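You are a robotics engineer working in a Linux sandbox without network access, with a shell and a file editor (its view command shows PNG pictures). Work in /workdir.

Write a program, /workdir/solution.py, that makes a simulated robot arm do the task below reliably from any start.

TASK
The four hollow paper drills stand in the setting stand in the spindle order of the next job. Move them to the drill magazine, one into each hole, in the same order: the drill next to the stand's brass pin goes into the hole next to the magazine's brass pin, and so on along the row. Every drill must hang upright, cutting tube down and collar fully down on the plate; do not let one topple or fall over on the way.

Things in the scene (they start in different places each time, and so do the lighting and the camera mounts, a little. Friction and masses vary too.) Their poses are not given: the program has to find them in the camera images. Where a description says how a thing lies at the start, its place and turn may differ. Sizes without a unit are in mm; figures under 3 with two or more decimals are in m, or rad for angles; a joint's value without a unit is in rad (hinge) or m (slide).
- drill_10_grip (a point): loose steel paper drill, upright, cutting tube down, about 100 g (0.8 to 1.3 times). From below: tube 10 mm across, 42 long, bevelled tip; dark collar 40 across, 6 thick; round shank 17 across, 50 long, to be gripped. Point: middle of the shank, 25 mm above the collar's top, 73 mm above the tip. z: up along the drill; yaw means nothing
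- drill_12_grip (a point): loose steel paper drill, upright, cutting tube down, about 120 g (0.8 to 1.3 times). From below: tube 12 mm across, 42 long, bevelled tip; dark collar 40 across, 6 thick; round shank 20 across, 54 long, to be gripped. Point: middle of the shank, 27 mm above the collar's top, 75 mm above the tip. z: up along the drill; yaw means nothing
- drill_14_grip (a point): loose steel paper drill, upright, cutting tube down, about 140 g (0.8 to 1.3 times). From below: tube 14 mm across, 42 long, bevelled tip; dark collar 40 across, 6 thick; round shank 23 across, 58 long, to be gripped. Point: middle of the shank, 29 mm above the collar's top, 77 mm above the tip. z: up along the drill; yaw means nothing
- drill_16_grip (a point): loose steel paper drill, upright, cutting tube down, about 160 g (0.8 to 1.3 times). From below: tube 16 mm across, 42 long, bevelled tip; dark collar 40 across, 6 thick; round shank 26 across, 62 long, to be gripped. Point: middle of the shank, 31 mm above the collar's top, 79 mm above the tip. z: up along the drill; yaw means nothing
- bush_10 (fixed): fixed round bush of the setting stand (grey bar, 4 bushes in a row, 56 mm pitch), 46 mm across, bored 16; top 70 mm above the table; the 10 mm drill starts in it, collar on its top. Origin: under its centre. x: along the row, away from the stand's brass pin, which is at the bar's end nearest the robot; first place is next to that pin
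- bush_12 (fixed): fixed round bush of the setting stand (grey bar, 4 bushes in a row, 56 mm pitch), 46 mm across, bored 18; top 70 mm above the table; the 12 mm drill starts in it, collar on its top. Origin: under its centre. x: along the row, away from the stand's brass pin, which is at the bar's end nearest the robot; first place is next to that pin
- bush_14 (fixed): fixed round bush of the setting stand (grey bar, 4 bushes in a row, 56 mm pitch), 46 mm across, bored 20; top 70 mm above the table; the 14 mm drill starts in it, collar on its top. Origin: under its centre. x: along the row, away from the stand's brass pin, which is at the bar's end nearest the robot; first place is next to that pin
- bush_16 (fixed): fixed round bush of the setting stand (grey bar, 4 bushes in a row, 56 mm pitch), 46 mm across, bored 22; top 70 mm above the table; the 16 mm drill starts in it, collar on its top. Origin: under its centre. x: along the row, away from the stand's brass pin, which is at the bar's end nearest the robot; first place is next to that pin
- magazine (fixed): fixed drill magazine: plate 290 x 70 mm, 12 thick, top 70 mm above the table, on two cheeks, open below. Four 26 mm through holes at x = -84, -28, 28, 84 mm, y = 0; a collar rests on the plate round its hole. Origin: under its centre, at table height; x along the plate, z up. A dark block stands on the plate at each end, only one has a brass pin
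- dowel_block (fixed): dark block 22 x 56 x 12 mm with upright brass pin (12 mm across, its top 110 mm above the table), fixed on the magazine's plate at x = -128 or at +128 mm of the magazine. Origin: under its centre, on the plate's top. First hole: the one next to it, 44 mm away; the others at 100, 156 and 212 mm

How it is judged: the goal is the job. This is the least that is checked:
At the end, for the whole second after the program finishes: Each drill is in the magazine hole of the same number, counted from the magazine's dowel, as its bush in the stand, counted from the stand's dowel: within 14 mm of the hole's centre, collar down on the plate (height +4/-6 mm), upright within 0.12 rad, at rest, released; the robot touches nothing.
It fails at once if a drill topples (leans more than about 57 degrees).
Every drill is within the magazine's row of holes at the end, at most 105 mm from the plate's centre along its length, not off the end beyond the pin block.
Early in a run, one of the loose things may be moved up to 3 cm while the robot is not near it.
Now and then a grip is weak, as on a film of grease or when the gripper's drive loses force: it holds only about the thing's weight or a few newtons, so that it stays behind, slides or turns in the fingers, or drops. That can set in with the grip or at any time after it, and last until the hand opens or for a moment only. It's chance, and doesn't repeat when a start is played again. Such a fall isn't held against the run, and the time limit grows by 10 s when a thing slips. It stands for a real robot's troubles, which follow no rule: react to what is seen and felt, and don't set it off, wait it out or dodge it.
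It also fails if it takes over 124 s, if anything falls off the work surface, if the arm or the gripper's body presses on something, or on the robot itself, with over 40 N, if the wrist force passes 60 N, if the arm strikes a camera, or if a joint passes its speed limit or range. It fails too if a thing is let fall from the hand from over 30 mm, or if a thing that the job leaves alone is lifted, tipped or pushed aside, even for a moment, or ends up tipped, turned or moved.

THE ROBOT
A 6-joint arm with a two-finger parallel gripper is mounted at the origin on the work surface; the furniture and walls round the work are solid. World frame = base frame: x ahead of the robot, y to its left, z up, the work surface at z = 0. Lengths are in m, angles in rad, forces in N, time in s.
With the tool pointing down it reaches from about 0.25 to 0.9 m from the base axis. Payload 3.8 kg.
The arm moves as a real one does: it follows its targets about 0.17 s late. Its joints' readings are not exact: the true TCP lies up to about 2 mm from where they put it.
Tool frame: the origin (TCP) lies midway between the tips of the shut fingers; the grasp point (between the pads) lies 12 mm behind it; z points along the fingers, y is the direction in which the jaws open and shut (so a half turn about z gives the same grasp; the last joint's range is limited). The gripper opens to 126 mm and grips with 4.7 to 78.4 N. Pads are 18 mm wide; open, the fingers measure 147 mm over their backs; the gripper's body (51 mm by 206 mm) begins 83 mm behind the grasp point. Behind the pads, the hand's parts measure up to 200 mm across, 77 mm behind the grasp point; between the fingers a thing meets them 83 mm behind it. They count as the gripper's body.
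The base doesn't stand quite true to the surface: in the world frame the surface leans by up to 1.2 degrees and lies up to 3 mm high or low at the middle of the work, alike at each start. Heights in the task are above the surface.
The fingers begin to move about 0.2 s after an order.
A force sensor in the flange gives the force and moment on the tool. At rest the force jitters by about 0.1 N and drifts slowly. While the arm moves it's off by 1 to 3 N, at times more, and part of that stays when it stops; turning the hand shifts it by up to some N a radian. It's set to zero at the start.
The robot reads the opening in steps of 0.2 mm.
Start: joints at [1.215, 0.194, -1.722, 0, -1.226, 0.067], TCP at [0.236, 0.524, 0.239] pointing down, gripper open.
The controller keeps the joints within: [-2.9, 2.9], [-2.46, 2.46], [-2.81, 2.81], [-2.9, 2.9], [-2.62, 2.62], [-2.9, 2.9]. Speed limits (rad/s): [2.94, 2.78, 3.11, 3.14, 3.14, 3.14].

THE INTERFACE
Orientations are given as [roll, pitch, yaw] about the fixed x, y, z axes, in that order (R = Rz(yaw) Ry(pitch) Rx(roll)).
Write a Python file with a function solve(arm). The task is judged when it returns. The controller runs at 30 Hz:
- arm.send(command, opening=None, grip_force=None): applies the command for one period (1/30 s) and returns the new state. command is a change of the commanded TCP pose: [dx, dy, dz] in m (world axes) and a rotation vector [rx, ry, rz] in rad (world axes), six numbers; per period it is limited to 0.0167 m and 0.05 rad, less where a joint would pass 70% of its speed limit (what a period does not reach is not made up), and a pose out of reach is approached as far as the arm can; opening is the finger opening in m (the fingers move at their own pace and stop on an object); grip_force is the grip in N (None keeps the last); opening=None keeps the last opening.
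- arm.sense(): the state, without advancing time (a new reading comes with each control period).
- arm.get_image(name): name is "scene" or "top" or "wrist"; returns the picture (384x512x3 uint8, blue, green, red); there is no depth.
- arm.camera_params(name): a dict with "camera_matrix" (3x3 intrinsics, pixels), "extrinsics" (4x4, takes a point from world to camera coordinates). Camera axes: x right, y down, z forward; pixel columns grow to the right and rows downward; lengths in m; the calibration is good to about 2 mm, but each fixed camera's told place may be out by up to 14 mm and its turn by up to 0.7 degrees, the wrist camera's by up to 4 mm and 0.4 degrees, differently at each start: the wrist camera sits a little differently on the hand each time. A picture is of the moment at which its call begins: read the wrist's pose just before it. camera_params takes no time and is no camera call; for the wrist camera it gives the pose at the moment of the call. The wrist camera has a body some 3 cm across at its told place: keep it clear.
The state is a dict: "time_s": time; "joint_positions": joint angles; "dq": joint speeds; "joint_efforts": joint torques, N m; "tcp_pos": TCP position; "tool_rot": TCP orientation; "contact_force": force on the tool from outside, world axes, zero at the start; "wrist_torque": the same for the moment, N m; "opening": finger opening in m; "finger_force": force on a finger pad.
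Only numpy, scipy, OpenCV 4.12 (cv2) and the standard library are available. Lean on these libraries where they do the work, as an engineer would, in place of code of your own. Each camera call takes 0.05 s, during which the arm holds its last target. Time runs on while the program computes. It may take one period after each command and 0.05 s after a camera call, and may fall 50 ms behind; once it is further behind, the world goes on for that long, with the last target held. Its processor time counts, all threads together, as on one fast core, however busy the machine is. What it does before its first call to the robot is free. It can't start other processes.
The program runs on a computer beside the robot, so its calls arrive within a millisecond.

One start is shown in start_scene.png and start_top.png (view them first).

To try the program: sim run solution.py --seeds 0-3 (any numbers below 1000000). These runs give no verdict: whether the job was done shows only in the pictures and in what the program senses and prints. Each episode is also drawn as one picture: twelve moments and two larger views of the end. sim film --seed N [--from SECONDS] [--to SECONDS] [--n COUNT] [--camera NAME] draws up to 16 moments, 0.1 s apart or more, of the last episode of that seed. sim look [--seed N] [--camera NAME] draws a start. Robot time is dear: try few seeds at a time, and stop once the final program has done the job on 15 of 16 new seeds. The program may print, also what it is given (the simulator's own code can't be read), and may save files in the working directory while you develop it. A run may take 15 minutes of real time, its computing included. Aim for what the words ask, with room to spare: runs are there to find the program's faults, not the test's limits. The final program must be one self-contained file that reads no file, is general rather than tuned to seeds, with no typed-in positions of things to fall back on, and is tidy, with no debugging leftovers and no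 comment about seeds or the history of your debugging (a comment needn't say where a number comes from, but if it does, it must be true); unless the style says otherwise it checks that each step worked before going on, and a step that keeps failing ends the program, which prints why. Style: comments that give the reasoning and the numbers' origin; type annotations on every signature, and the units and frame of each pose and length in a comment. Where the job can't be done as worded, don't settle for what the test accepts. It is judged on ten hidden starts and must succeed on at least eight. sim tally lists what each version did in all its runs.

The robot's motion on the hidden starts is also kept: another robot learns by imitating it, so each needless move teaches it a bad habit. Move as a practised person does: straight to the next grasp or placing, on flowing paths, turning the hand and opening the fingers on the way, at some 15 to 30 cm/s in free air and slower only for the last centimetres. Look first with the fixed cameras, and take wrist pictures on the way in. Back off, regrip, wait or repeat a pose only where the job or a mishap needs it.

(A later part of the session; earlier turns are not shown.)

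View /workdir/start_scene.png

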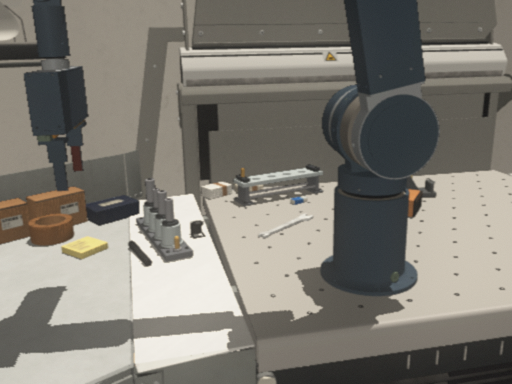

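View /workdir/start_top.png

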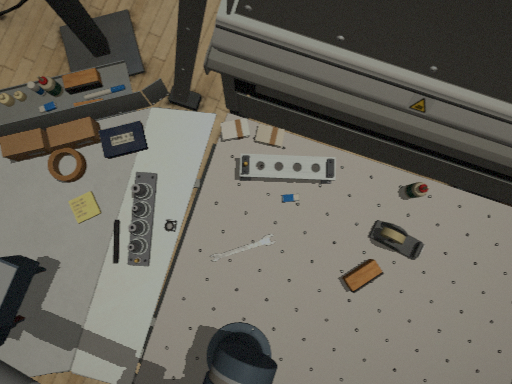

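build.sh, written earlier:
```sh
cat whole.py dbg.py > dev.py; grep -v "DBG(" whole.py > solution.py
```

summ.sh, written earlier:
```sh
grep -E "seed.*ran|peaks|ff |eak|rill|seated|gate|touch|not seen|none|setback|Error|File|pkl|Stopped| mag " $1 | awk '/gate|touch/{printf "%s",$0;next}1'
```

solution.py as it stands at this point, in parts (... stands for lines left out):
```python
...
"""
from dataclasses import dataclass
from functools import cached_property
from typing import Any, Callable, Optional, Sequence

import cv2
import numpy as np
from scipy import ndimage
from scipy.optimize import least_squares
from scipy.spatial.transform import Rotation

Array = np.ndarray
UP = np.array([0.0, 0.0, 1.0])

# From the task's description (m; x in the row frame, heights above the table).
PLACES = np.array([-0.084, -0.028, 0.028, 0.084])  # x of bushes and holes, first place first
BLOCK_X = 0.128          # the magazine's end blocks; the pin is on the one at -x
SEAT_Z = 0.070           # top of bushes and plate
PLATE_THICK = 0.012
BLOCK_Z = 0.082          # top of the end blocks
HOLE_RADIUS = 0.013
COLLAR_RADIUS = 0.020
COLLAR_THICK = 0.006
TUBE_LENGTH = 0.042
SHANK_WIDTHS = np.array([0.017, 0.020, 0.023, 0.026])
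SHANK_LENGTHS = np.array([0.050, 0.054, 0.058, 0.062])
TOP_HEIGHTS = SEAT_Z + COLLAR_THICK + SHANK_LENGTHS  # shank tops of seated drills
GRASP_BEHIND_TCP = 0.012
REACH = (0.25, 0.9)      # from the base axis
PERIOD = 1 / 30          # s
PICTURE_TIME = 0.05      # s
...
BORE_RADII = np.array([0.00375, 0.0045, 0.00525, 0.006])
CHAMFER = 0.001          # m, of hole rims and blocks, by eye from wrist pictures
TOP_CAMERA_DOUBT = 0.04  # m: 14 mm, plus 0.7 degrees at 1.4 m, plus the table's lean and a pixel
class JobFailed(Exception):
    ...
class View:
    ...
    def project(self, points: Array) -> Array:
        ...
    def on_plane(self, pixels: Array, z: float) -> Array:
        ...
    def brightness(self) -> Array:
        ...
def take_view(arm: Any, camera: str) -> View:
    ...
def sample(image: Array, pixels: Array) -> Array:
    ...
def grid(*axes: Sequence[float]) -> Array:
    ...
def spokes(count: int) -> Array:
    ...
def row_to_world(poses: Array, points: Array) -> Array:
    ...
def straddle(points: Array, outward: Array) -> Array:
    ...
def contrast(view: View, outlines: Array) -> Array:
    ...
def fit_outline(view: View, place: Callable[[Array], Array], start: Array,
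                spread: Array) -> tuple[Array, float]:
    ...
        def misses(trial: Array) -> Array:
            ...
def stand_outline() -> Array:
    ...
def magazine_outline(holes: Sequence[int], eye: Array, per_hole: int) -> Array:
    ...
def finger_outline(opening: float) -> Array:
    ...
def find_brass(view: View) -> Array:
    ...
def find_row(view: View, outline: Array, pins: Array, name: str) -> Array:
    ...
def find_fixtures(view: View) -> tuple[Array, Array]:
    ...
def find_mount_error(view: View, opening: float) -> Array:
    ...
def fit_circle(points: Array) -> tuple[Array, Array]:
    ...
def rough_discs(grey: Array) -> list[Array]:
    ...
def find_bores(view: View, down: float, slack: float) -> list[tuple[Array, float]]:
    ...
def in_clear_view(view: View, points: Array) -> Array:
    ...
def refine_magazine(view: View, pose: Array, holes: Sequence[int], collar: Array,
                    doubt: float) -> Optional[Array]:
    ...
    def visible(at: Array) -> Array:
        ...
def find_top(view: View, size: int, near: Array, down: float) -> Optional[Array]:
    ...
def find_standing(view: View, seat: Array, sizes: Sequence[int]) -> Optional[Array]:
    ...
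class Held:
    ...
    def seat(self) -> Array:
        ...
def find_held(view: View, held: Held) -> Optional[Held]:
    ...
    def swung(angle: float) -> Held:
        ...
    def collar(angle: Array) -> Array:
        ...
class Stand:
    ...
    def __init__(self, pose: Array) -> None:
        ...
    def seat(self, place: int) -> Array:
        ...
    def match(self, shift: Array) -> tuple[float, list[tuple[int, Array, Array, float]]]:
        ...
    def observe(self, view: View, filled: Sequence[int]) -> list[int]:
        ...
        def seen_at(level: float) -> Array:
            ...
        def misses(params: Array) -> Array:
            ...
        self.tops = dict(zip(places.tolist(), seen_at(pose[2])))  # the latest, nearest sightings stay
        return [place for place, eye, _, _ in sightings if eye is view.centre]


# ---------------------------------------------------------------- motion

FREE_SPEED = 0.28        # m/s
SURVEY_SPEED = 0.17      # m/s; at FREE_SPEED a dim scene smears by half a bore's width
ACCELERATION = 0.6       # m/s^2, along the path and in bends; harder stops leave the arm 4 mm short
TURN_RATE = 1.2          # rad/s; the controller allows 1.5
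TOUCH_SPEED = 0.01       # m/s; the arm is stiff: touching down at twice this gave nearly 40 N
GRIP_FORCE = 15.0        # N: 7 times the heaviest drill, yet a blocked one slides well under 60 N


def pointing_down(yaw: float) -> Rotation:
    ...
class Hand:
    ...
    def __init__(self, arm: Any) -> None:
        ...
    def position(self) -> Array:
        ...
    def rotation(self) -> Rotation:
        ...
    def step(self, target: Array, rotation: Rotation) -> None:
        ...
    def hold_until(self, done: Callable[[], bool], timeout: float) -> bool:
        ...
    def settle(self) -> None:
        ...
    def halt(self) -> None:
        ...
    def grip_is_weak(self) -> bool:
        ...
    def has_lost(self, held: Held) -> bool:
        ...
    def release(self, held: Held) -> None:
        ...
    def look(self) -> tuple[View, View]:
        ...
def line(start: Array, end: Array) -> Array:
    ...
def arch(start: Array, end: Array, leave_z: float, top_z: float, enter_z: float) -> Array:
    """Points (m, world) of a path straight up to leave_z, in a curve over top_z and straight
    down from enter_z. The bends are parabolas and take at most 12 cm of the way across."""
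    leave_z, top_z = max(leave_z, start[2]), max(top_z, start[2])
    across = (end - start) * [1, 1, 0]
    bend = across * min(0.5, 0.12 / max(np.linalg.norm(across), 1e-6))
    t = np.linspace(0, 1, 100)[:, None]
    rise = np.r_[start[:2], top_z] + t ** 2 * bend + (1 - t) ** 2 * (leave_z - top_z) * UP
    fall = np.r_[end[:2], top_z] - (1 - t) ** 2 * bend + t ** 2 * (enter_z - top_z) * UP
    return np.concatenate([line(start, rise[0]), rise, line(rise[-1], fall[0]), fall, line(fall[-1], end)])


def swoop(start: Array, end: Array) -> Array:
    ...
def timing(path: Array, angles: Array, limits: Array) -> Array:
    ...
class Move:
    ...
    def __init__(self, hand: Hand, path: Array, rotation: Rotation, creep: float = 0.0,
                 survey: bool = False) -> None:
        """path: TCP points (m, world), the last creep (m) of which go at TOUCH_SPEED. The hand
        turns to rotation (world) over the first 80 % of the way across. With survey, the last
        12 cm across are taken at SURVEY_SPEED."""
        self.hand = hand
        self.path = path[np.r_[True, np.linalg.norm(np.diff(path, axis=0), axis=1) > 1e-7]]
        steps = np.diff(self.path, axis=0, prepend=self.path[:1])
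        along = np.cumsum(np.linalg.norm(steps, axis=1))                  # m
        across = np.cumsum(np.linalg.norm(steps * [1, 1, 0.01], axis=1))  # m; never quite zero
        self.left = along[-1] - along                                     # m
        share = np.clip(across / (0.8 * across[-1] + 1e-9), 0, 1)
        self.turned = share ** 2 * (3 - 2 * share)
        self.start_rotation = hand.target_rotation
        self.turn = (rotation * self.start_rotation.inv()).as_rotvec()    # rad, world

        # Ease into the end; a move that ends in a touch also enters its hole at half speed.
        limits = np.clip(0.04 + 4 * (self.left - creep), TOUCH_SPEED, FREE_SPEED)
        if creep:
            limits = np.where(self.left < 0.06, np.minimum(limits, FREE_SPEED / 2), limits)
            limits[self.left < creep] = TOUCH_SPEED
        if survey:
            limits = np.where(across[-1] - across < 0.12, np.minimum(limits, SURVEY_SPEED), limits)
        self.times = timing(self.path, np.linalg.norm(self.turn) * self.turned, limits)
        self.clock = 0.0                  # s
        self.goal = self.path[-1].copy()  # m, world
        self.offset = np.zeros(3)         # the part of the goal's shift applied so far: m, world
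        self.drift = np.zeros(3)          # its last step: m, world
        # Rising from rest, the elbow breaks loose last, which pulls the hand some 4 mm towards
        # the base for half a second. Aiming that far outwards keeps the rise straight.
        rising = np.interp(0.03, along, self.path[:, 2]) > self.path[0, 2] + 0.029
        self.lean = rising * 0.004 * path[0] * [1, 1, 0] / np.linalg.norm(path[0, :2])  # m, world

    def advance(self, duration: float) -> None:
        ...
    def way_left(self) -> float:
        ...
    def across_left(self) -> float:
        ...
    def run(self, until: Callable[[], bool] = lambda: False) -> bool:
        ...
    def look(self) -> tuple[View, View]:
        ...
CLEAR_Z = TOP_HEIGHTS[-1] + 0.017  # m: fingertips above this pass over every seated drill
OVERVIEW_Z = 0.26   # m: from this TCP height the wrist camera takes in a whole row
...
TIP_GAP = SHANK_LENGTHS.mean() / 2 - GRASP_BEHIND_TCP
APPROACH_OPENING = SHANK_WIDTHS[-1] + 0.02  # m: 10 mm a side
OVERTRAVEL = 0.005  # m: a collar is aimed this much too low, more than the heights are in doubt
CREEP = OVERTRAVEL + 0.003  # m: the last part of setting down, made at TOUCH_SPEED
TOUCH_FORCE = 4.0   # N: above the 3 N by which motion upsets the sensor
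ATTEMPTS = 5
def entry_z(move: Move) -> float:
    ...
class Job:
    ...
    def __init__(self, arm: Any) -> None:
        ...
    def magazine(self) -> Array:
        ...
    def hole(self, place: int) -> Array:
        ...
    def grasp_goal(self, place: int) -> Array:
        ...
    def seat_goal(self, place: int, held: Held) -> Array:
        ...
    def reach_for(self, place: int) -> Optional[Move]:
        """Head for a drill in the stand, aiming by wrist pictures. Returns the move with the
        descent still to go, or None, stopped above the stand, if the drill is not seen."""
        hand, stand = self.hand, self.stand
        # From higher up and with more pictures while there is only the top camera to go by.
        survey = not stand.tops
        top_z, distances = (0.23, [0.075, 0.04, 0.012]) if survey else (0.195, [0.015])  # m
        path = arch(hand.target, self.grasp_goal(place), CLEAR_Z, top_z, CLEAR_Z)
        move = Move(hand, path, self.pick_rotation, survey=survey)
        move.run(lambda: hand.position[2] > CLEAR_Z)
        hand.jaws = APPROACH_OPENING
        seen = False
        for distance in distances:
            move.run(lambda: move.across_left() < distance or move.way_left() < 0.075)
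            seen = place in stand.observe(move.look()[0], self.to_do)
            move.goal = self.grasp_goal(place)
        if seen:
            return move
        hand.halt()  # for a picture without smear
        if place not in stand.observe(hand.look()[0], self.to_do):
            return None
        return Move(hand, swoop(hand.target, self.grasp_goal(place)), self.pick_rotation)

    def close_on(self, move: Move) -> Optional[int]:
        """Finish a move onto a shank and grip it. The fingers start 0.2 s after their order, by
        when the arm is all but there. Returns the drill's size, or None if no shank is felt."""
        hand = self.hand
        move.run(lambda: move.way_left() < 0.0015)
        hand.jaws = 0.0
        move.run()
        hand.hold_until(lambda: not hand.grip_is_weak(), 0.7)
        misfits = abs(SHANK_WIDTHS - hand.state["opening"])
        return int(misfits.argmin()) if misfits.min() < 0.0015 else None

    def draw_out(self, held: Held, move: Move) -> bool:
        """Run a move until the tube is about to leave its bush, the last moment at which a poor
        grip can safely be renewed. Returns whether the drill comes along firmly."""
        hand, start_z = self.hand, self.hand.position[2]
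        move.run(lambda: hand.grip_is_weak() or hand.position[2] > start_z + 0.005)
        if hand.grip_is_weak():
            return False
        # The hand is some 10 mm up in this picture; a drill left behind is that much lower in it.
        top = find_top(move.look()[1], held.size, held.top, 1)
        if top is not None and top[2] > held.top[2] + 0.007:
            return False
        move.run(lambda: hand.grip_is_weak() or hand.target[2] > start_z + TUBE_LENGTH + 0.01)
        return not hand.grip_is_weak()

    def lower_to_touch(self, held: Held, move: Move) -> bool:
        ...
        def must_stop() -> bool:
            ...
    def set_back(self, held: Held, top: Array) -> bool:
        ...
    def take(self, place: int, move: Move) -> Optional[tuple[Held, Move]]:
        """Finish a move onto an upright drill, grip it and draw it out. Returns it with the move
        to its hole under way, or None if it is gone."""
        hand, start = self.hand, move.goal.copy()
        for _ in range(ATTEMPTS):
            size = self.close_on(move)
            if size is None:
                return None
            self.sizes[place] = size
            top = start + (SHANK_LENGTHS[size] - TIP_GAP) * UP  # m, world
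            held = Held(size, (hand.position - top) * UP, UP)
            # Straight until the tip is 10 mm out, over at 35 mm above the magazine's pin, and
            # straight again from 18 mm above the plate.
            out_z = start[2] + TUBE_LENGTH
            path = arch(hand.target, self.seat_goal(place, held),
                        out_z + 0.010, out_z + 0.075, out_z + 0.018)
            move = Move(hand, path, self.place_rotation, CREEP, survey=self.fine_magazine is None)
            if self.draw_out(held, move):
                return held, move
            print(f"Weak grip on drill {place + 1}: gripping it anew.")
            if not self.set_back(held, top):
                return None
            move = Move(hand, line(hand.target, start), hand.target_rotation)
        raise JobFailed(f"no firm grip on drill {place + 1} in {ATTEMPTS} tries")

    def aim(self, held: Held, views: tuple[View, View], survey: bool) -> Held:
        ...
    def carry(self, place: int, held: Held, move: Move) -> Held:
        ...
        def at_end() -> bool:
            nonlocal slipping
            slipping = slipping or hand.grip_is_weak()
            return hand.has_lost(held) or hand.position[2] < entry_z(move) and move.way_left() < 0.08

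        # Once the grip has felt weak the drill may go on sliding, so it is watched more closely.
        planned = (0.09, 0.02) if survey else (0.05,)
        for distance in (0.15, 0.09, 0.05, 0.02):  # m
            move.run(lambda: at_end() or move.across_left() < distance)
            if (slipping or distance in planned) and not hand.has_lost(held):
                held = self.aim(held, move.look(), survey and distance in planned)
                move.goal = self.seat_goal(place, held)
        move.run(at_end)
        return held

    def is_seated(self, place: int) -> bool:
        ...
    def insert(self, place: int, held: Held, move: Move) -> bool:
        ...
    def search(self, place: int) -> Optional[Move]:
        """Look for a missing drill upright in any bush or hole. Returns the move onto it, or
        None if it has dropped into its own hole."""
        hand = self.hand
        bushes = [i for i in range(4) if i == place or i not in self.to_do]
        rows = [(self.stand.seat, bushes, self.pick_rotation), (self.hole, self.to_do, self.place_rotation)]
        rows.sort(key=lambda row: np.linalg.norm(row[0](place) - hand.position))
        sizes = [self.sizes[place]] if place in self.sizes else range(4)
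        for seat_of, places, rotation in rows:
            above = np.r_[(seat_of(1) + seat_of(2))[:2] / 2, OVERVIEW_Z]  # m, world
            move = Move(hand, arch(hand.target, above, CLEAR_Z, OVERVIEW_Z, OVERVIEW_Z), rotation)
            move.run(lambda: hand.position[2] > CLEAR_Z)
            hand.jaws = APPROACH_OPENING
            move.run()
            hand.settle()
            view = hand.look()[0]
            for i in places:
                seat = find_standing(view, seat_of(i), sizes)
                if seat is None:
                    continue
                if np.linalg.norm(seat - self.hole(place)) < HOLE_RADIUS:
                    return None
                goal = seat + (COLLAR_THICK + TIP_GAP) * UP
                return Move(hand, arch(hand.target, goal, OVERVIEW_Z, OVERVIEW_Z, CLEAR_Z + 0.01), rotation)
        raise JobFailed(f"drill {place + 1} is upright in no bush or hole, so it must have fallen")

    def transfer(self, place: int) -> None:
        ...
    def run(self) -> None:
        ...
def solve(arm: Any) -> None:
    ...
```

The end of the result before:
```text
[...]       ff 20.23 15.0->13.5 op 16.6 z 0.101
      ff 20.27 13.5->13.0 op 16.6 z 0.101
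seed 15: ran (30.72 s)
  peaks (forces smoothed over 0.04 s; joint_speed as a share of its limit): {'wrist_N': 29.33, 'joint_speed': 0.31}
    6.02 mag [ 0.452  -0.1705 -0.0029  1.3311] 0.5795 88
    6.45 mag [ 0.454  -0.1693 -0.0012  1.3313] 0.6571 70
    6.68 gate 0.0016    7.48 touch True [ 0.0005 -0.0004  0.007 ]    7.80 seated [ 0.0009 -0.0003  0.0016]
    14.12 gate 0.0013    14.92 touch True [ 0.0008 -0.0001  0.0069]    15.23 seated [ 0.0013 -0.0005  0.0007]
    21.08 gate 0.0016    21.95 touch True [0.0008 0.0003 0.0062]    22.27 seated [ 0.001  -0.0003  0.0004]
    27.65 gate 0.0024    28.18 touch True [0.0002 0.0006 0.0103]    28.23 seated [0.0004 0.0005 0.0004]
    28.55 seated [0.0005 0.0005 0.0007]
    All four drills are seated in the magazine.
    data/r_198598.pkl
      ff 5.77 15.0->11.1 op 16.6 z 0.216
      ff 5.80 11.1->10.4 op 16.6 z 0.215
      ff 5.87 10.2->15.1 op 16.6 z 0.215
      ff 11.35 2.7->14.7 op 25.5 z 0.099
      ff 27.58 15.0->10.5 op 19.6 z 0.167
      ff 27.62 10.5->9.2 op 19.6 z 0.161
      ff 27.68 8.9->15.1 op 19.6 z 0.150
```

```bash
cd /workdir; grep -E " stand [0-9] " out.txt; cat > prof.py <<'E'
import sys,pickle,numpy as np,cv2
np.set_printoptions(precision=1,suppress=True,linewidth=200)
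d=pickle.load(open(sys.argv[1],'rb'));t=np.array([l[2]['time_s'] for l in d['log']]);P=np.array([l[2]['tcp_pos'] for l in d['log']]);F=np.array([l[2]['contact_force'] for l in d['log']])
v=np.linalg.norm(np.diff(P,axis=0),axis=1)/np.diff(t)
im=np.full((820,1900,3),255,np.uint8)
for y in (0,.1,.2,.3): cv2.line(im,(0,int(400-y*1000)),(1900,int(400-y*1000)),(200,200,200))
cv2.polylines(im,[np.int32(np.c_[t[1:]*60,400-v*1000])],False,(200,0,0),1,16);cv2.polylines(im,[np.int32(np.c_[t*60,400-P[:,2]*1000])],False,(0,0,200),1,16)
cv2.polylines(im,[np.int32(np.c_[850-P[:,1]*1500,880-P[:,2]*1500])],False,(0,100,0),1,16)
for g in d['dbg']:
    i=np.searchsorted(t,g[0]-1e-3)
    if g[1]=='not seen': im[430:814,1380:1892]=min(d['img'],key=lambda x:abs(x[1]['time_s']+.05-g[0]))[3]
    if g[1] in('grip','seated'):
        J=[j for j in range(i,min(len(t),i+25)) if P[j,2]<P[i,2]+.043];print(g[1],'up dev',abs(P[J]-P[i]).max(0)[:2]*1e3,'dF',abs(F[J]-F[min(i+2,len(t)-1)]).max(0))
    if g[1]=='touch':
        J=[j for j in range(i-45,i) if P[j,2]<P[i,2]+.043];print('entry dev',abs(P[J]-P[i]).max(0)[:2]*1e3)
cv2.imwrite('m.png',im)
E
python3 prof.py data/r_975530.pkl
```

View /workdir/m.png

```text
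    2.30 stand 3 [0 0 1] {0: 1, 1: 0} [ 0.0186 -0.0026  0.0048]
    2.52 stand 4 [0 1 0 1] {0: 1, 1: 0} [ 0.0188 -0.0022  0.0072]
    10.10 stand 4 [0 1 1 3] {0: 1, 1: 0, 3: 1} [ 0.0189 -0.0007  0.0095]
    18.02 stand 4 [1 1 3 3] {0: 1, 1: 0, 3: 1} [ 0.0192 -0.0005  0.0089]
    18.57 stand 3 [3 3 2 3] {0: 1, 1: 0, 3: 2, 2: 0} [ 0.0193 -0.0009  0.0075]
    26.55 stand 3 [3 2 3 3] {0: 1, 1: 0, 3: 2, 2: 0} [ 0.0194 -0.0007  0.0063]
    2.30 stand 6 [0 0 1] {0: 0, 1: 2} [ 0.0026 -0.0109  0.0014]
    2.55 stand 4 [0 1 0 1] {0: 0, 1: 3} [ 0.0025 -0.0107  0.0025]
    10.48 stand 6 [1 1 2 3] {0: 0, 1: 3, 2: 1, 3: 0} [ 0.0026 -0.0094  0.0049]
    17.68 stand 4 [2 3 2 3] {0: 0, 1: 3, 2: 1, 3: 0} [ 0.0027 -0.0091  0.0051]
    24.48 stand 3 [3 2 3 3] {0: 0, 1: 3, 2: 1, 3: 0} [ 0.0028 -0.009   0.0048]
grip up dev [2.1 1.6] dF [1.6 0.8 4.2]
entry dev [1.8 1. ]
seated up dev [3.2 1.4] dF [1.2 1.2 2.6]
grip up dev [0.7 0.8] dF [1.2 0.7 1.4]
grip up dev [2.  1.2] dF [0.9 2.8 5.3]
entry dev [0.7 0.9]
seated up dev [2.9 0.8] dF [1.  0.9 2.1]
grip up dev [0.9 0.4] dF [1.2 0.9 3. ]
grip up dev [2.  0.9] dF [1.5 1.  2. ]
entry dev [0.8 0.7]
seated up dev [3.  0.9] dF [2.1 1.4 2.5]
grip up dev [2.1 1. ] dF [1.3 1.4 3.3]
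entry dev [0.9 0.8]
seated up dev [4.  0.3] dF [0.9 1.  2.7]
```

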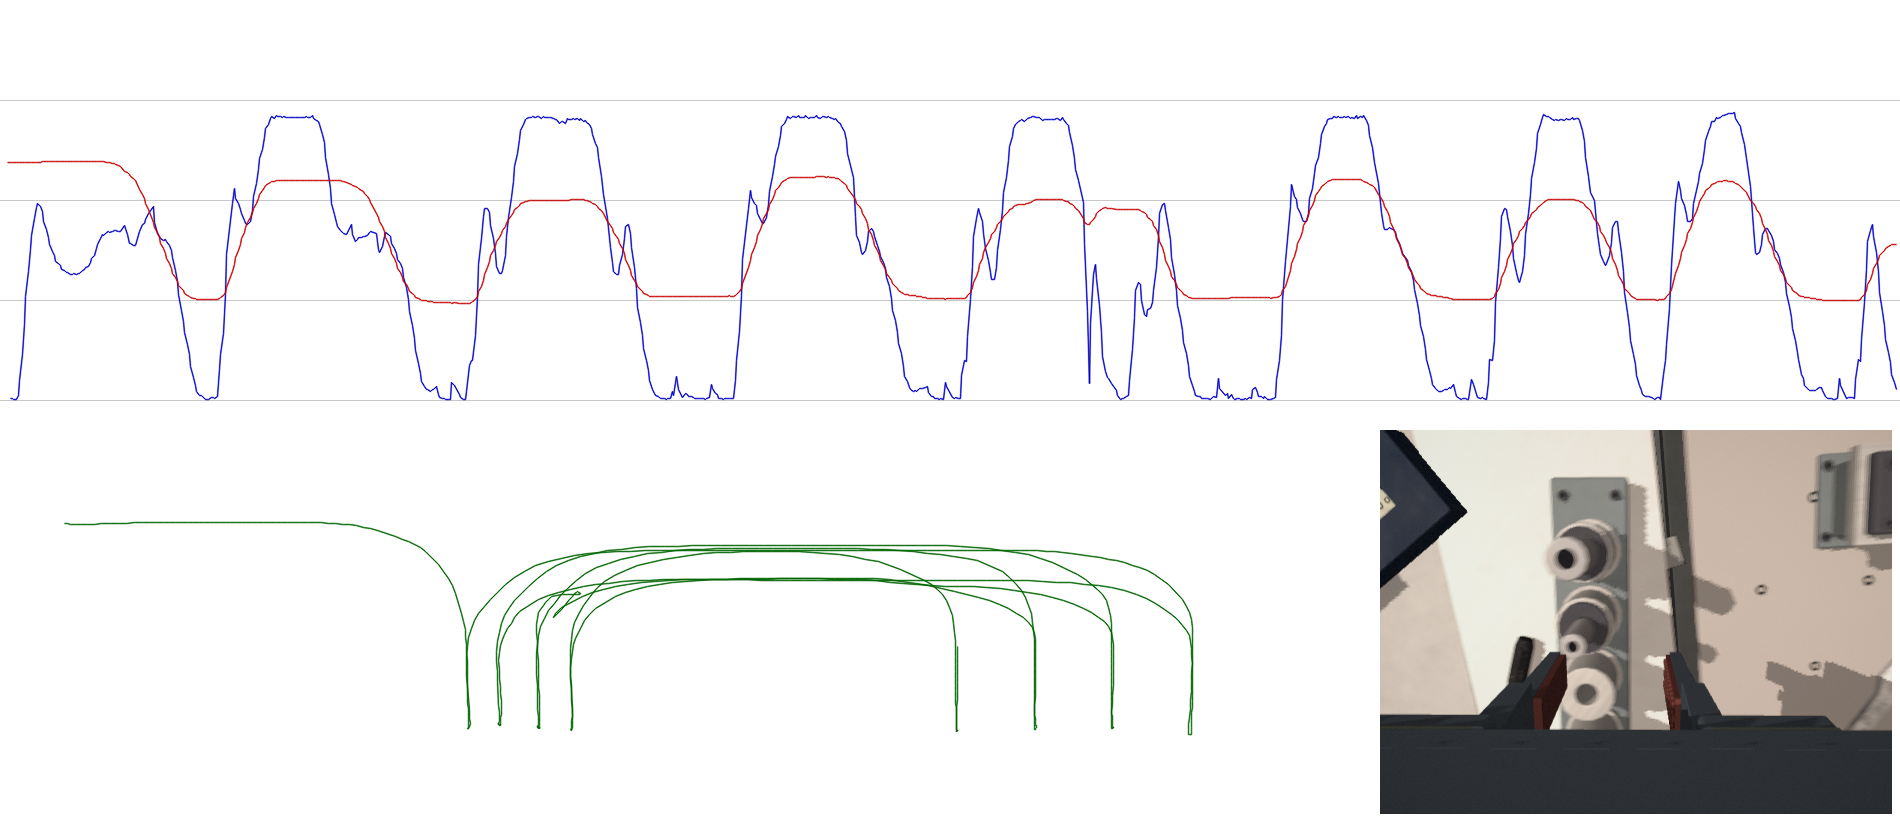

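```bash
cd /workdir; python3 - <<'E'
s=open('whole.py').read()
def R(a,b):
    global s
    assert a in s,a
    s=s.replace(a,b)
R("(0.195, [0.015])  # m","(0.205, [0.01])  # m")
R("""        seen = False
        for distance in distances:
            move.run(lambda: move.across_left() < distance or move.way_left() < 0.075)
            seen = place in""","""        # The last picture comes while the fingertips can still stop above the shanks.
        seen, last_chance = False, 0.072 if survey else 0.058  # m of path left
        for distance in distances:
            move.run(lambda: move.across_left() < distance or move.way_left() < last_chance)
            seen |= place in""")
R("hand.halt()  # for a picture without smear","hand.settle()  # for a picture without smear")
R("CLEAR_Z, top_z, CLEAR_Z)\n        move = Move(hand, path","CLEAR_Z, top_z, CLEAR_Z + 0.01)\n        move = Move(hand, path")
R("(0.205, [0.01])","(0.21, [0.01])")
R("""The bends are parabolas and take at most 12 cm of the way across.""","The bends are parabolas, about 1.5 times as long as high if there is room.")
R("min(0.5, 0.12 / max(np.linalg.norm(across), 1e-6))","min(0.5, 1.5 * (top_z - min(leave_z, enter_z)) / (np.linalg.norm(across) + 1e-9))")
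R("""        if creep:
""","""        # Rising and sinking no faster than the bends allow avoids a spurt before and after them.
        limits = np.where(abs(steps[:, 2]) > 0.7 * np.linalg.norm(steps, axis=1),
                          np.minimum(limits, LIFT_SPEED), limits)
        if creep:
""")
R("""            limits = np.where(self.left < 0.06, np.minimum(limits, FREE_SPEED / 2), limits)
""","")
R("# Ease into the end; a move that ends in a touch also enters its hole at half speed.","# Ease into the end.")
R("SURVEY_SPEED = 0.17 ","LIFT_SPEED = 0.16        # m/s\nSURVEY_SPEED = 0.17 ")
R("def close_on(self, move: Move) -> Optional[int]:","def close_on(self, move: Move) -> Optional[Held]:")
R("Returns the drill's size, or None if no shank is felt.","Returns the drill, or None if no shank is felt.")
R("""        move.run()
        hand.hold_until(lambda: not hand.grip_is_weak(), 0.7)""","""        move.run()
        view = hand.look()[0]  # while the fingers close
        hand.hold_until(lambda: not hand.grip_is_weak(), 0.7)""")
R("""        return int(misfits.argmin()) if misfits.min() < 0.0015 else None
""","""        if misfits.min() > 0.0015:
            return None
        size = int(misfits.argmin())
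        expected = move.goal + (SHANK_LENGTHS[size] - TIP_GAP) * UP  # the shank's top: m, world
        top = find_top(view, size, expected, -1)
        DBG('top', None if top is None else top - expected)
        return Held(size, (hand.position - (expected if top is None else top)) * UP, UP)
""")
R("""            size = self.close_on(move)
            if size is None:
                return None
            self.sizes[place] = size
            top = start + (SHANK_LENGTHS[size] - TIP_GAP) * UP  # m, world
            held = Held(size, (hand.position - top) * UP, UP)
""","""            held = self.close_on(move)
            if held is None:
                return None
            self.sizes[place] = held.size
            top = hand.position + hand.rotation.apply(held.top)  # m, world
""")
R("""            out_z = start[2] + TUBE_LENGTH
            path = arch(hand.target, self.seat_goal(place, held),
                        out_z + 0.010, out_z + 0.075, out_z + 0.018)
""","""            goal = self.seat_goal(place, held)
            out_z, in_z = start[2] + TUBE_LENGTH, goal[2] + OVERTRAVEL + TUBE_LENGTH
            path = arch(hand.target, goal, out_z + 0.010, in_z + 0.075, in_z + 0.020)
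""")
R("from 18 mm above the plate","from 20 mm above the plate")
R("held.top[2] + 0.007","held.top[2] + 0.006")
R("from scipy import ndimage\n","")
open('whole.py','w').write(s)
E
sh build.sh; for s in 9 11 3; do sim run dev.py --seeds $s; done > out.txt; sh summ.sh out.txt; grep -E " lift " out.txt; python3 prof.py data/r_924028.pkl; sim film --seed 9 --from 6.5 --to 8 --n 4 --camera top
```

View /workdir/m.png

```text
seed 9: ran (35.65 s, 0.05 s of it while the program computed)
  peaks (forces smoothed over 0.04 s; joint_speed as a share of its limit): {'wrist_N': 17.6, 'joint_speed': 0.31}
    6.25 mag [ 0.5618 -0.2459 -0.0031  1.4766] 0.7273 88
    6.70 mag [ 0.5628 -0.2456 -0.0034  1.4815] 0.8841 69
    6.93 gate 0.0026    7.73 touch True [0.0005 0.     0.0066]    8.05 seated [ 0.0003 -0.0002  0.0008]
    15.72 gate 0.0026    16.45 touch True [ 0.0008 -0.      0.0073]    16.77 seated [ 0.0007 -0.0001  0.0012]
    23.87 gate 0.0029    25.23 touch False [0.0003 0.0004 0.0013]    25.28 seated [0.0001 0.0004 0.0003]
    25.60 seated [0.0001 0.0001 0.0003]
    32.30 gate 0.0018    33.13 touch True [ 0.0007 -0.0002  0.0062]    33.45 seated [ 0.0003 -0.0002  0.0004]
    All four drills are seated in the magazine.
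    data/r_924028.pkl
      ff 20.80 15.5->15.0 op 22.6 z 0.098
seed 11: ran (32.93 s, 0.05 s of it while the program computed)
  peaks (forces smoothed over 0.04 s; joint_speed as a share of its limit): {'wrist_N': 25.8, 'joint_speed': 0.31}
    6.02 mag [ 0.4696 -0.149   0.0001  1.1763] 0.75 88
    6.43 mag [ 0.4709 -0.1487 -0.0008  1.177 ] 0.8571 70
    6.70 gate 0.0022    7.50 touch True [ 0.0006 -0.0004  0.0066]    7.82 seated [ 0.0008 -0.0007  0.0017]
    14.08 gate 0.0029    14.98 touch True [ 0.0005 -0.0001  0.0055]    15.30 seated [ 0.0006 -0.0002  0.001 ]
    Weak grip on drill 3: gripping it anew.
    18.98 setback [0.5222 0.2093 0.1282] [0.5224 0.2095 0.1259] [0.522  0.2088 0.0987]
    22.07 gate 0.0008    22.93 touch True [ 0.0006 -0.0002  0.0058]    23.25 seated [ 0.0005 -0.0001  0.0006]
    Weak grip on drill 4: gripping it anew.
    26.67 setback [0.5733 0.1859 0.139 ] [0.5735 0.1855 0.1377] [0.5731 0.1853 0.0973]
    29.52 gate 0.0012    30.42 touch True [0.0006 0.0001 0.0055]    30.73 seated [ 0.0006  0.0002 -0.0001]
    All four drills are seated in the magazine.
    data/r_975530.pkl
      ff 18.83 15.0->6.3 op 16.9 z 0.098
      ff 18.87 6.3->2.7 op 16.9 z 0.098
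      ff 18.90 2.7->2.2 op 16.9 z 0.098
      ff 26.52 15.0->5.0 op 25.8 z 0.097
      ff 26.55 5.0->3.3 op 25.8 z 0.097
seed 3: ran (31.98 s)
  peaks (forces smoothed over 0.04 s; joint_speed as a share of its limit): {'wrist_N': 17.5, 'joint_speed': 0.24}
    6.23 mag [ 0.5721 -0.167  -0.0028  4.6416] 0.6575 73
    6.65 mag [ 0.5729 -0.1677 -0.0019  4.6404] 0.5469 64
    6.88 gate 0.0007    7.85 touch True [0.0004 0.0004 0.0049]    8.17 seated [0.0004 0.0002 0.    ]
    14.43 gate 0.0013    15.37 touch True [0.0005 0.     0.0051]    15.68 seated [ 0.0001 -0.     -0.0003]
    21.58 gate 0.0017    22.52 touch True [0.0006 0.0001 0.0052]    22.83 seated [ 0.0009 -0.0001  0.0006]
    28.50 gate 0.0026    29.40 touch True [0.0007 0.0001 0.0056]    29.72 seated [ 0.0006 -0.0001  0.0002]
    All four drills are seated in the magazine.
    data/r_730537.pkl
    3.53 lift 0.0117 0.0449 [ 0.0003 -0.0003 -0.0461] [ 0.      0.     -0.0453]
    12.80 lift 0.0112 0.045 [-0.     -0.0003 -0.0367] [ 0.      0.     -0.0369]
    21.22 lift 0.0108 0.045 [-0.0008 -0.0004 -0.0394] [ 0.      0.     -0.0396]
    29.88 lift 0.0105 0.045 [-0.0005 -0.0003 -0.0321] [ 0.      0.     -0.0312]
    3.93 lift 0.0117 0.0451 [-0.0008 -0.0006 -0.0382] [ 0.    -0.    -0.037]
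    11.83 lift 0.011 0.0448 [-0.0005 -0.0006 -0.0341] [ 0.      0.     -0.0321]
    20.08 lift 0.0117 0.0443 [-0.0007 -0.0005 -0.0294] [ 0.     -0.     -0.0293]
    27.77 lift 0.011 0.0442 [-0.0009 -0.0006 -0.0417] [ 0.     -0.     -0.0418]
    4.28 lift 0.0097 0.045 [ 0.0003 -0.0002 -0.0402] [ 0.      0.     -0.0401]
    12.25 lift 0.0102 0.045 [ 0.0005 -0.0002 -0.0335] [ 0.      0.     -0.0335]
    19.57 lift 0.0107 0.0451 [ 0.0012 -0.0002 -0.0465] [-0.     0.    -0.047]
    26.62 lift 0.0112 0.0451 [ 0.0016 -0.0002 -0.04  ] [-0.      0.     -0.0398]
grip up dev [2.1 1.8] dF [0.9 1.5 3.7]
entry dev [1.  0.6]
seated up dev [2.5 1.3] dF [1.2 0.8 2.9]
grip up dev [2.1 1.8] dF [1.  0.7 3.3]
entry dev [1.1 1. ]
seated up dev [2.7 1.5] dF [1.3 1.4 2.8]
grip up dev [2.3 1.6] dF [1.3 2.6 3.9]
entry dev [0.6 0.6]
seated up dev [2.8 1. ] dF [1.4 1.  3.8]
seated up dev [3. 1.] dF [1.3 0.6 2.5]
grip up dev [2.3 1.5] dF [1.2 1.4 2.9]
entry dev [1.  1.1]
seated up dev [3.6 0.8] dF [0.9 1.1 1.8]
picture: /workdir/pics/part_0_9.png
```

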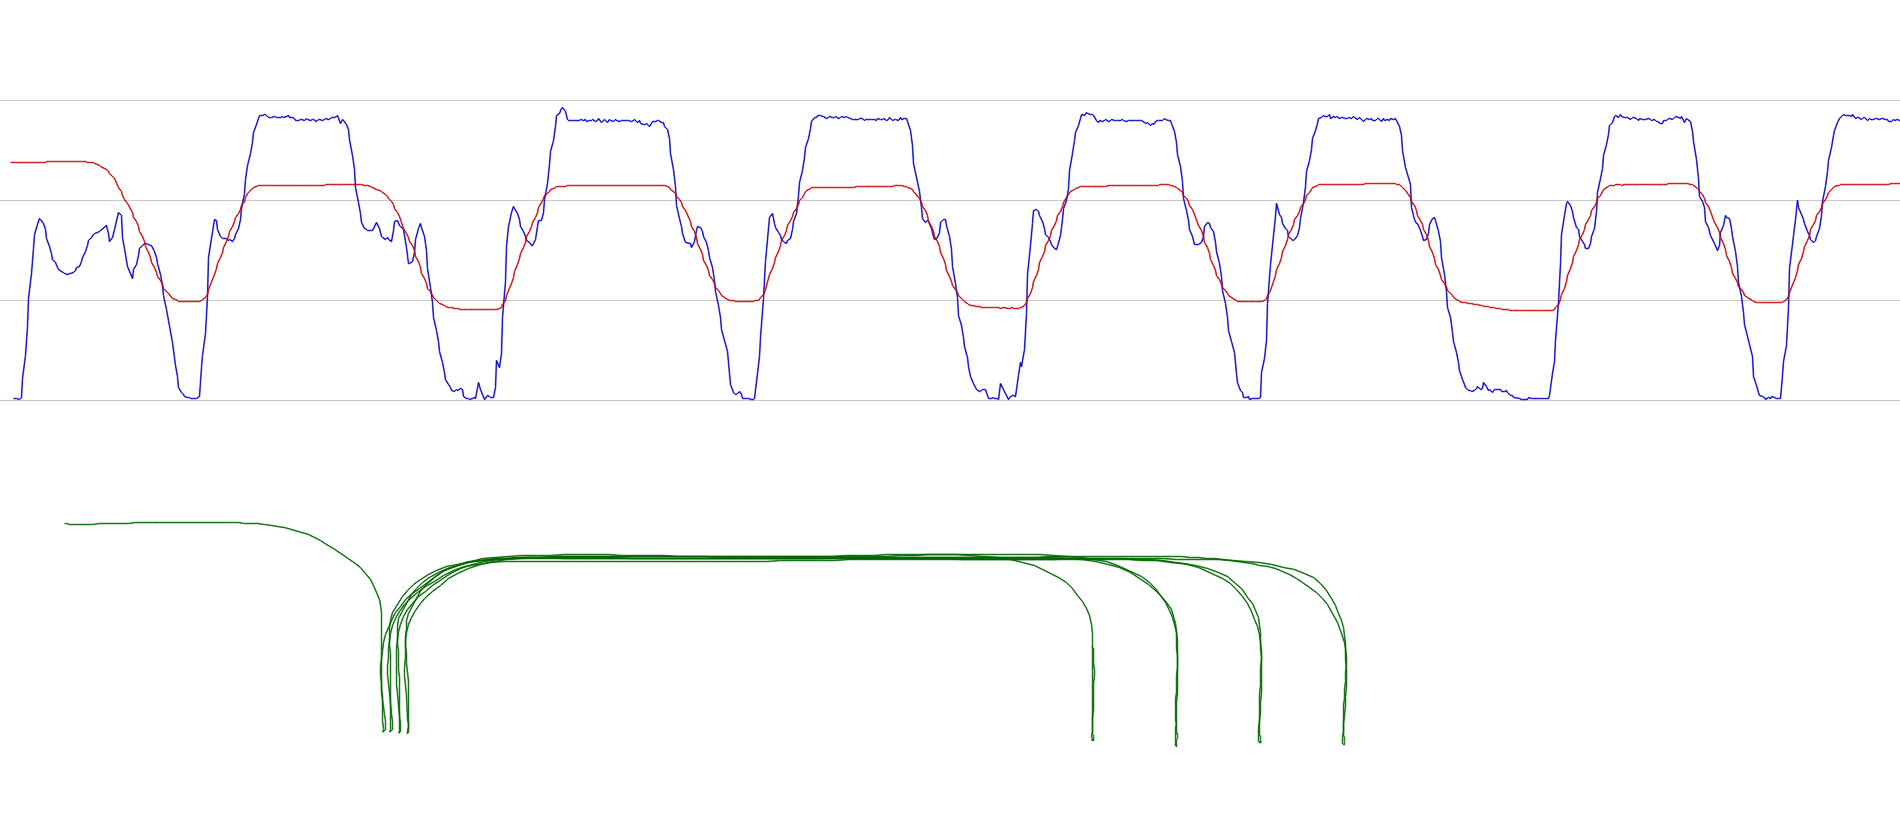

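View /workdir/pics/part_0_9.png

```bash
cd /workdir; cat > inject.py <<'E'

_S={'n':0}
_do,_ca,_in,_rf=Job.draw_out,Job.carry,Job.insert,Job.reach_for
def _draw(self,held,move):
    if len(self.to_do)==4 and not _S.get('a'):
        _S['a']=1;h=self.hand;h.jaws=SHANK_WIDTHS[held.size]+.001;h.hold_until(lambda:False,.3)
        h.grip_is_weak=lambda:False;r=_do(self,held,move);del h.grip_is_weak;h.jaws=0;return r
    return _do(self,held,move)
def _carry(self,place,held,move):
    if len(self.to_do)==3 and not _S.get('b'):
        _S['b']=1;self.fine_magazine[0]+=.013;r=_ca(self,place,held,move);self.fine_magazine[0]-=.013;return r
    return _ca(self,place,held,move)
def _ins(self,place,held,move):
    if len(self.to_do)==2 and not _S.get('c'):
        _S['c']=1;h=self.hand;h.jaws=SHANK_WIDTHS[held.size]+.003;h.has_lost=lambda _:h.state['finger_force']<1
        r=_in(self,place,held,move);del h.has_lost;return r
    return _in(self,place,held,move)
def _reach(self,place):
    m=_rf(self,place)
    if len(self.to_do)==1: self.hand.settle();return None
    return m
Job.draw_out,Job.carry,Job.insert,Job.reach_for=_draw,_carry,_ins,_reach
E
cat whole.py inject.py dbg.py > fault_probe.py; sim run fault_probe.py --seeds 22
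```

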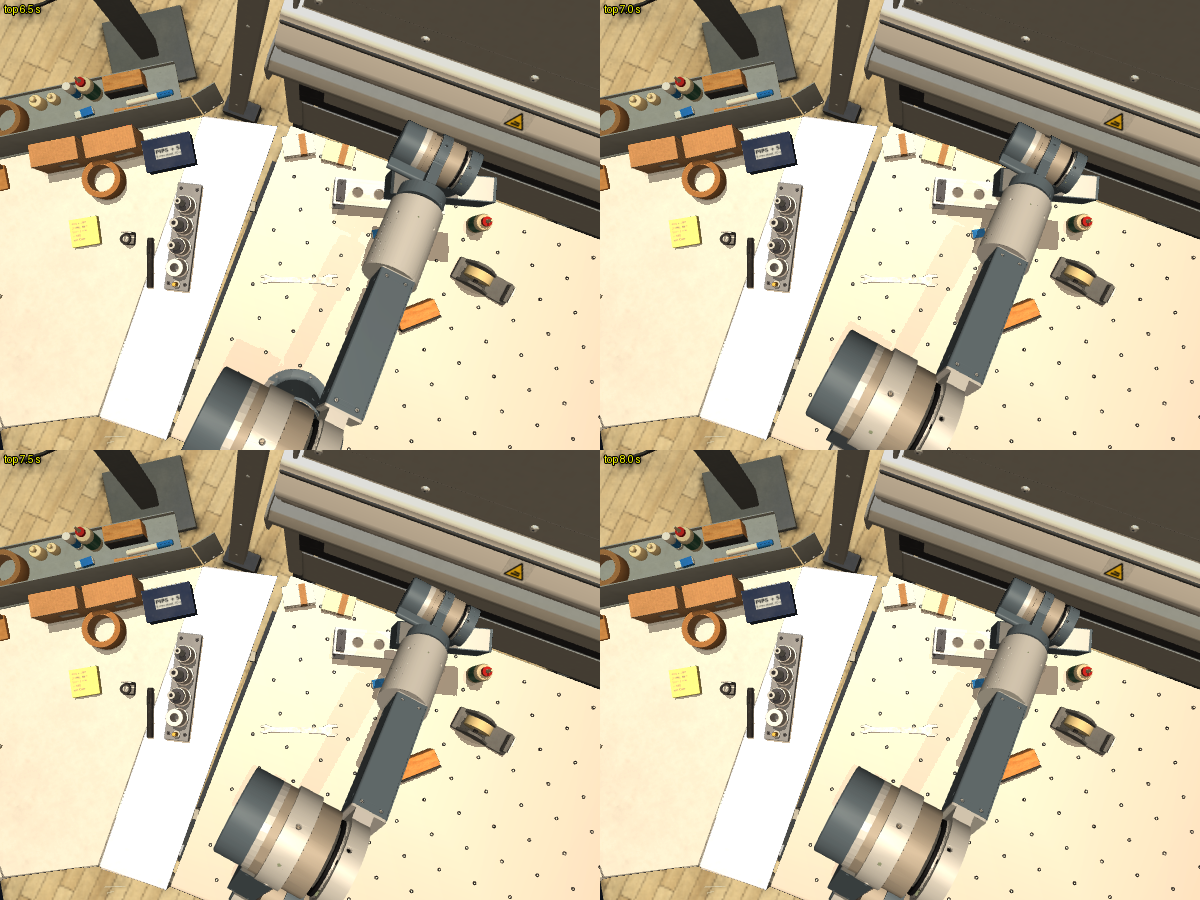

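```text
seed 22: ran (38.13 s, 0.05 s of it while the program computed)
  peaks (forces smoothed over 0.04 s; joint_speed as a share of its limit): {'wrist_N': 30.25, 'joint_speed': 0.25}
  printed:
    0.05 stand 0.8209778 0.4383043 [ 0.529  -0.1026  0.      4.1839]
    0.05 magazine 0.9378868 0.37765256 [ 0.6053 -0.4988  0.      6.1834]
    0.15 mount [ 0.0006 -0.001  -0.0014] 0.8214
    2.23 stand 3 [3 2] {3: 1, 2: 2} [0.0052 0.0018 0.0003]
    2.48 stand 4 [3 2 3 2] {3: 1, 2: 2} [0.0053 0.0021 0.0006]
    2.67 stand 2 [3 2 3 2] {3: 1, 2: 2} [0.0054 0.0022 0.0008]
    3.65 grip 0.0196 15.0002 [0.0006 0.0011 0.0017]
    3.65 top [-0.0004  0.0001 -0.0009]
    4.40 lift 0.0102 0.045 [-0.0001 -0.0005 -0.0249] [ 0.      0.     -0.0354]
    Weak grip on drill 4: gripping it anew.
    4.85 setback [0.5644 0.2068 0.1295] [0.5651 0.2047 0.1299] [0.5695 0.2055 0.1153]
    5.67 grip 0.0196 14.9951 [ 0.0003 -0.0001  0.001 ]
    5.67 top [ 0.0002  0.0031 -0.0004]
    6.12 lift 0.0117 0.0457 [-0.0003 -0.0005 -0.0369] [ 0.     -0.     -0.0366]
    7.87 held [-0.0003 -0.0005 -0.0368] [ 0.     -0.     -0.0366] [0.0049] 1.0
    7.87 mag [ 0.5373 -0.1024 -0.0019  4.2009] 0.7045 88
    8.28 held [-0.0004 -0.0005 -0.0366] [-0.0003 -0.0005 -0.0368] [0.006] 1.0
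    8.28 mag [ 0.5379 -0.1027 -0.0017  4.2044] 0.8806 67
    8.52 gate 0.0012
    9.38 touch True [0.0008 0.0006 0.006 ]
    9.70 seated [0.0005 0.0009 0.0007]
    12.18 stand 3 [2 3 2 2] {3: 1, 2: 2} [0.0055 0.0021 0.0008]
    13.07 grip 0.0226 15.6358 [0.0007 0.0009 0.0017]
    13.07 top [-0.0001 -0.0001  0.0002]
    13.52 lift 0.0109 0.045 [-0.0002 -0.0005 -0.0413] [ 0.      0.     -0.0405]
    15.13 held [-0.0003 -0.0005 -0.041 ] [ 0.      0.     -0.0405] [0.0056] 1.0
    15.50 gate 0.0014
    15.63 touch True [0.0031 0.0005 0.0403]
    15.68 seated None
    Drill 3 is not in line with its hole: aiming again.
    16.60 held [ 0.0001 -0.0005 -0.0533] [-0.0003 -0.0005 -0.041 ] [-0.0114] 1.0
    16.60 mag [ 0.5376 -0.1025 -0.0016  4.2011] 0.66 50
    17.30 gate 0.0011
    18.20 touch True [0.0007 0.0004 0.0057]
    18.52 seated [0.0006 0.0006 0.0003]
    20.97 stand 3 [2 2 1 0] {3: 1, 2: 2, 1: 3, 0: 0} [0.0053 0.0021 0.0016]
    21.85 grip 0.0255 14.9984 [0.0006 0.0009 0.0017]
    21.85 top [ 0.0004 -0.0003  0.0015]
    22.30 lift 0.0113 0.045 [-0.0001 -0.0006 -0.0452] [ 0.      0.     -0.0458]
    23.82 held [-0.     -0.0005 -0.0454] [ 0.      0.     -0.0458] [0.0028] 0.9231
    24.22 gate 0.0028
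    24.48 touch False [0.0007 0.0017 0.0206]
    Drill 2 is not where it should be: looking for it.
    28.22 stand 3 [2 1 0 0] {3: 1, 2: 2, 1: 3, 0: 0} [0.0054 0.002  0.0018]
    Drill 1 is not where it should be: looking for it.
    32.22 grip 0.0166 15.017 [0.0004 0.0013 0.0018]
    32.22 top [ 0.0004 -0.0009  0.0016]
    32.67 lift 0.0117 0.0449 [ 0.0008 -0.0006 -0.0344] [ 0.      0.     -0.0337]
    34.18 held [ 0.0006 -0.0006 -0.0339] [ 0.      0.     -0.0337] [0.0094] 1.0
    34.58 gate 0.0032
    35.58 touch True [0.0006 0.0006 0.0041]
    35.90 seated [0.0002 0.0009 0.0002]
    All four drills are seated in the magazine.
    data/r_124680.pkl
      ff 21.85 1.7->15.0 op 25.5 z 0.095
      ff 32.22 1.7->15.0 op 16.6 z 0.096
seed 22 drawn, picture: /workdir/pics/film_24_22.png
1 run
```

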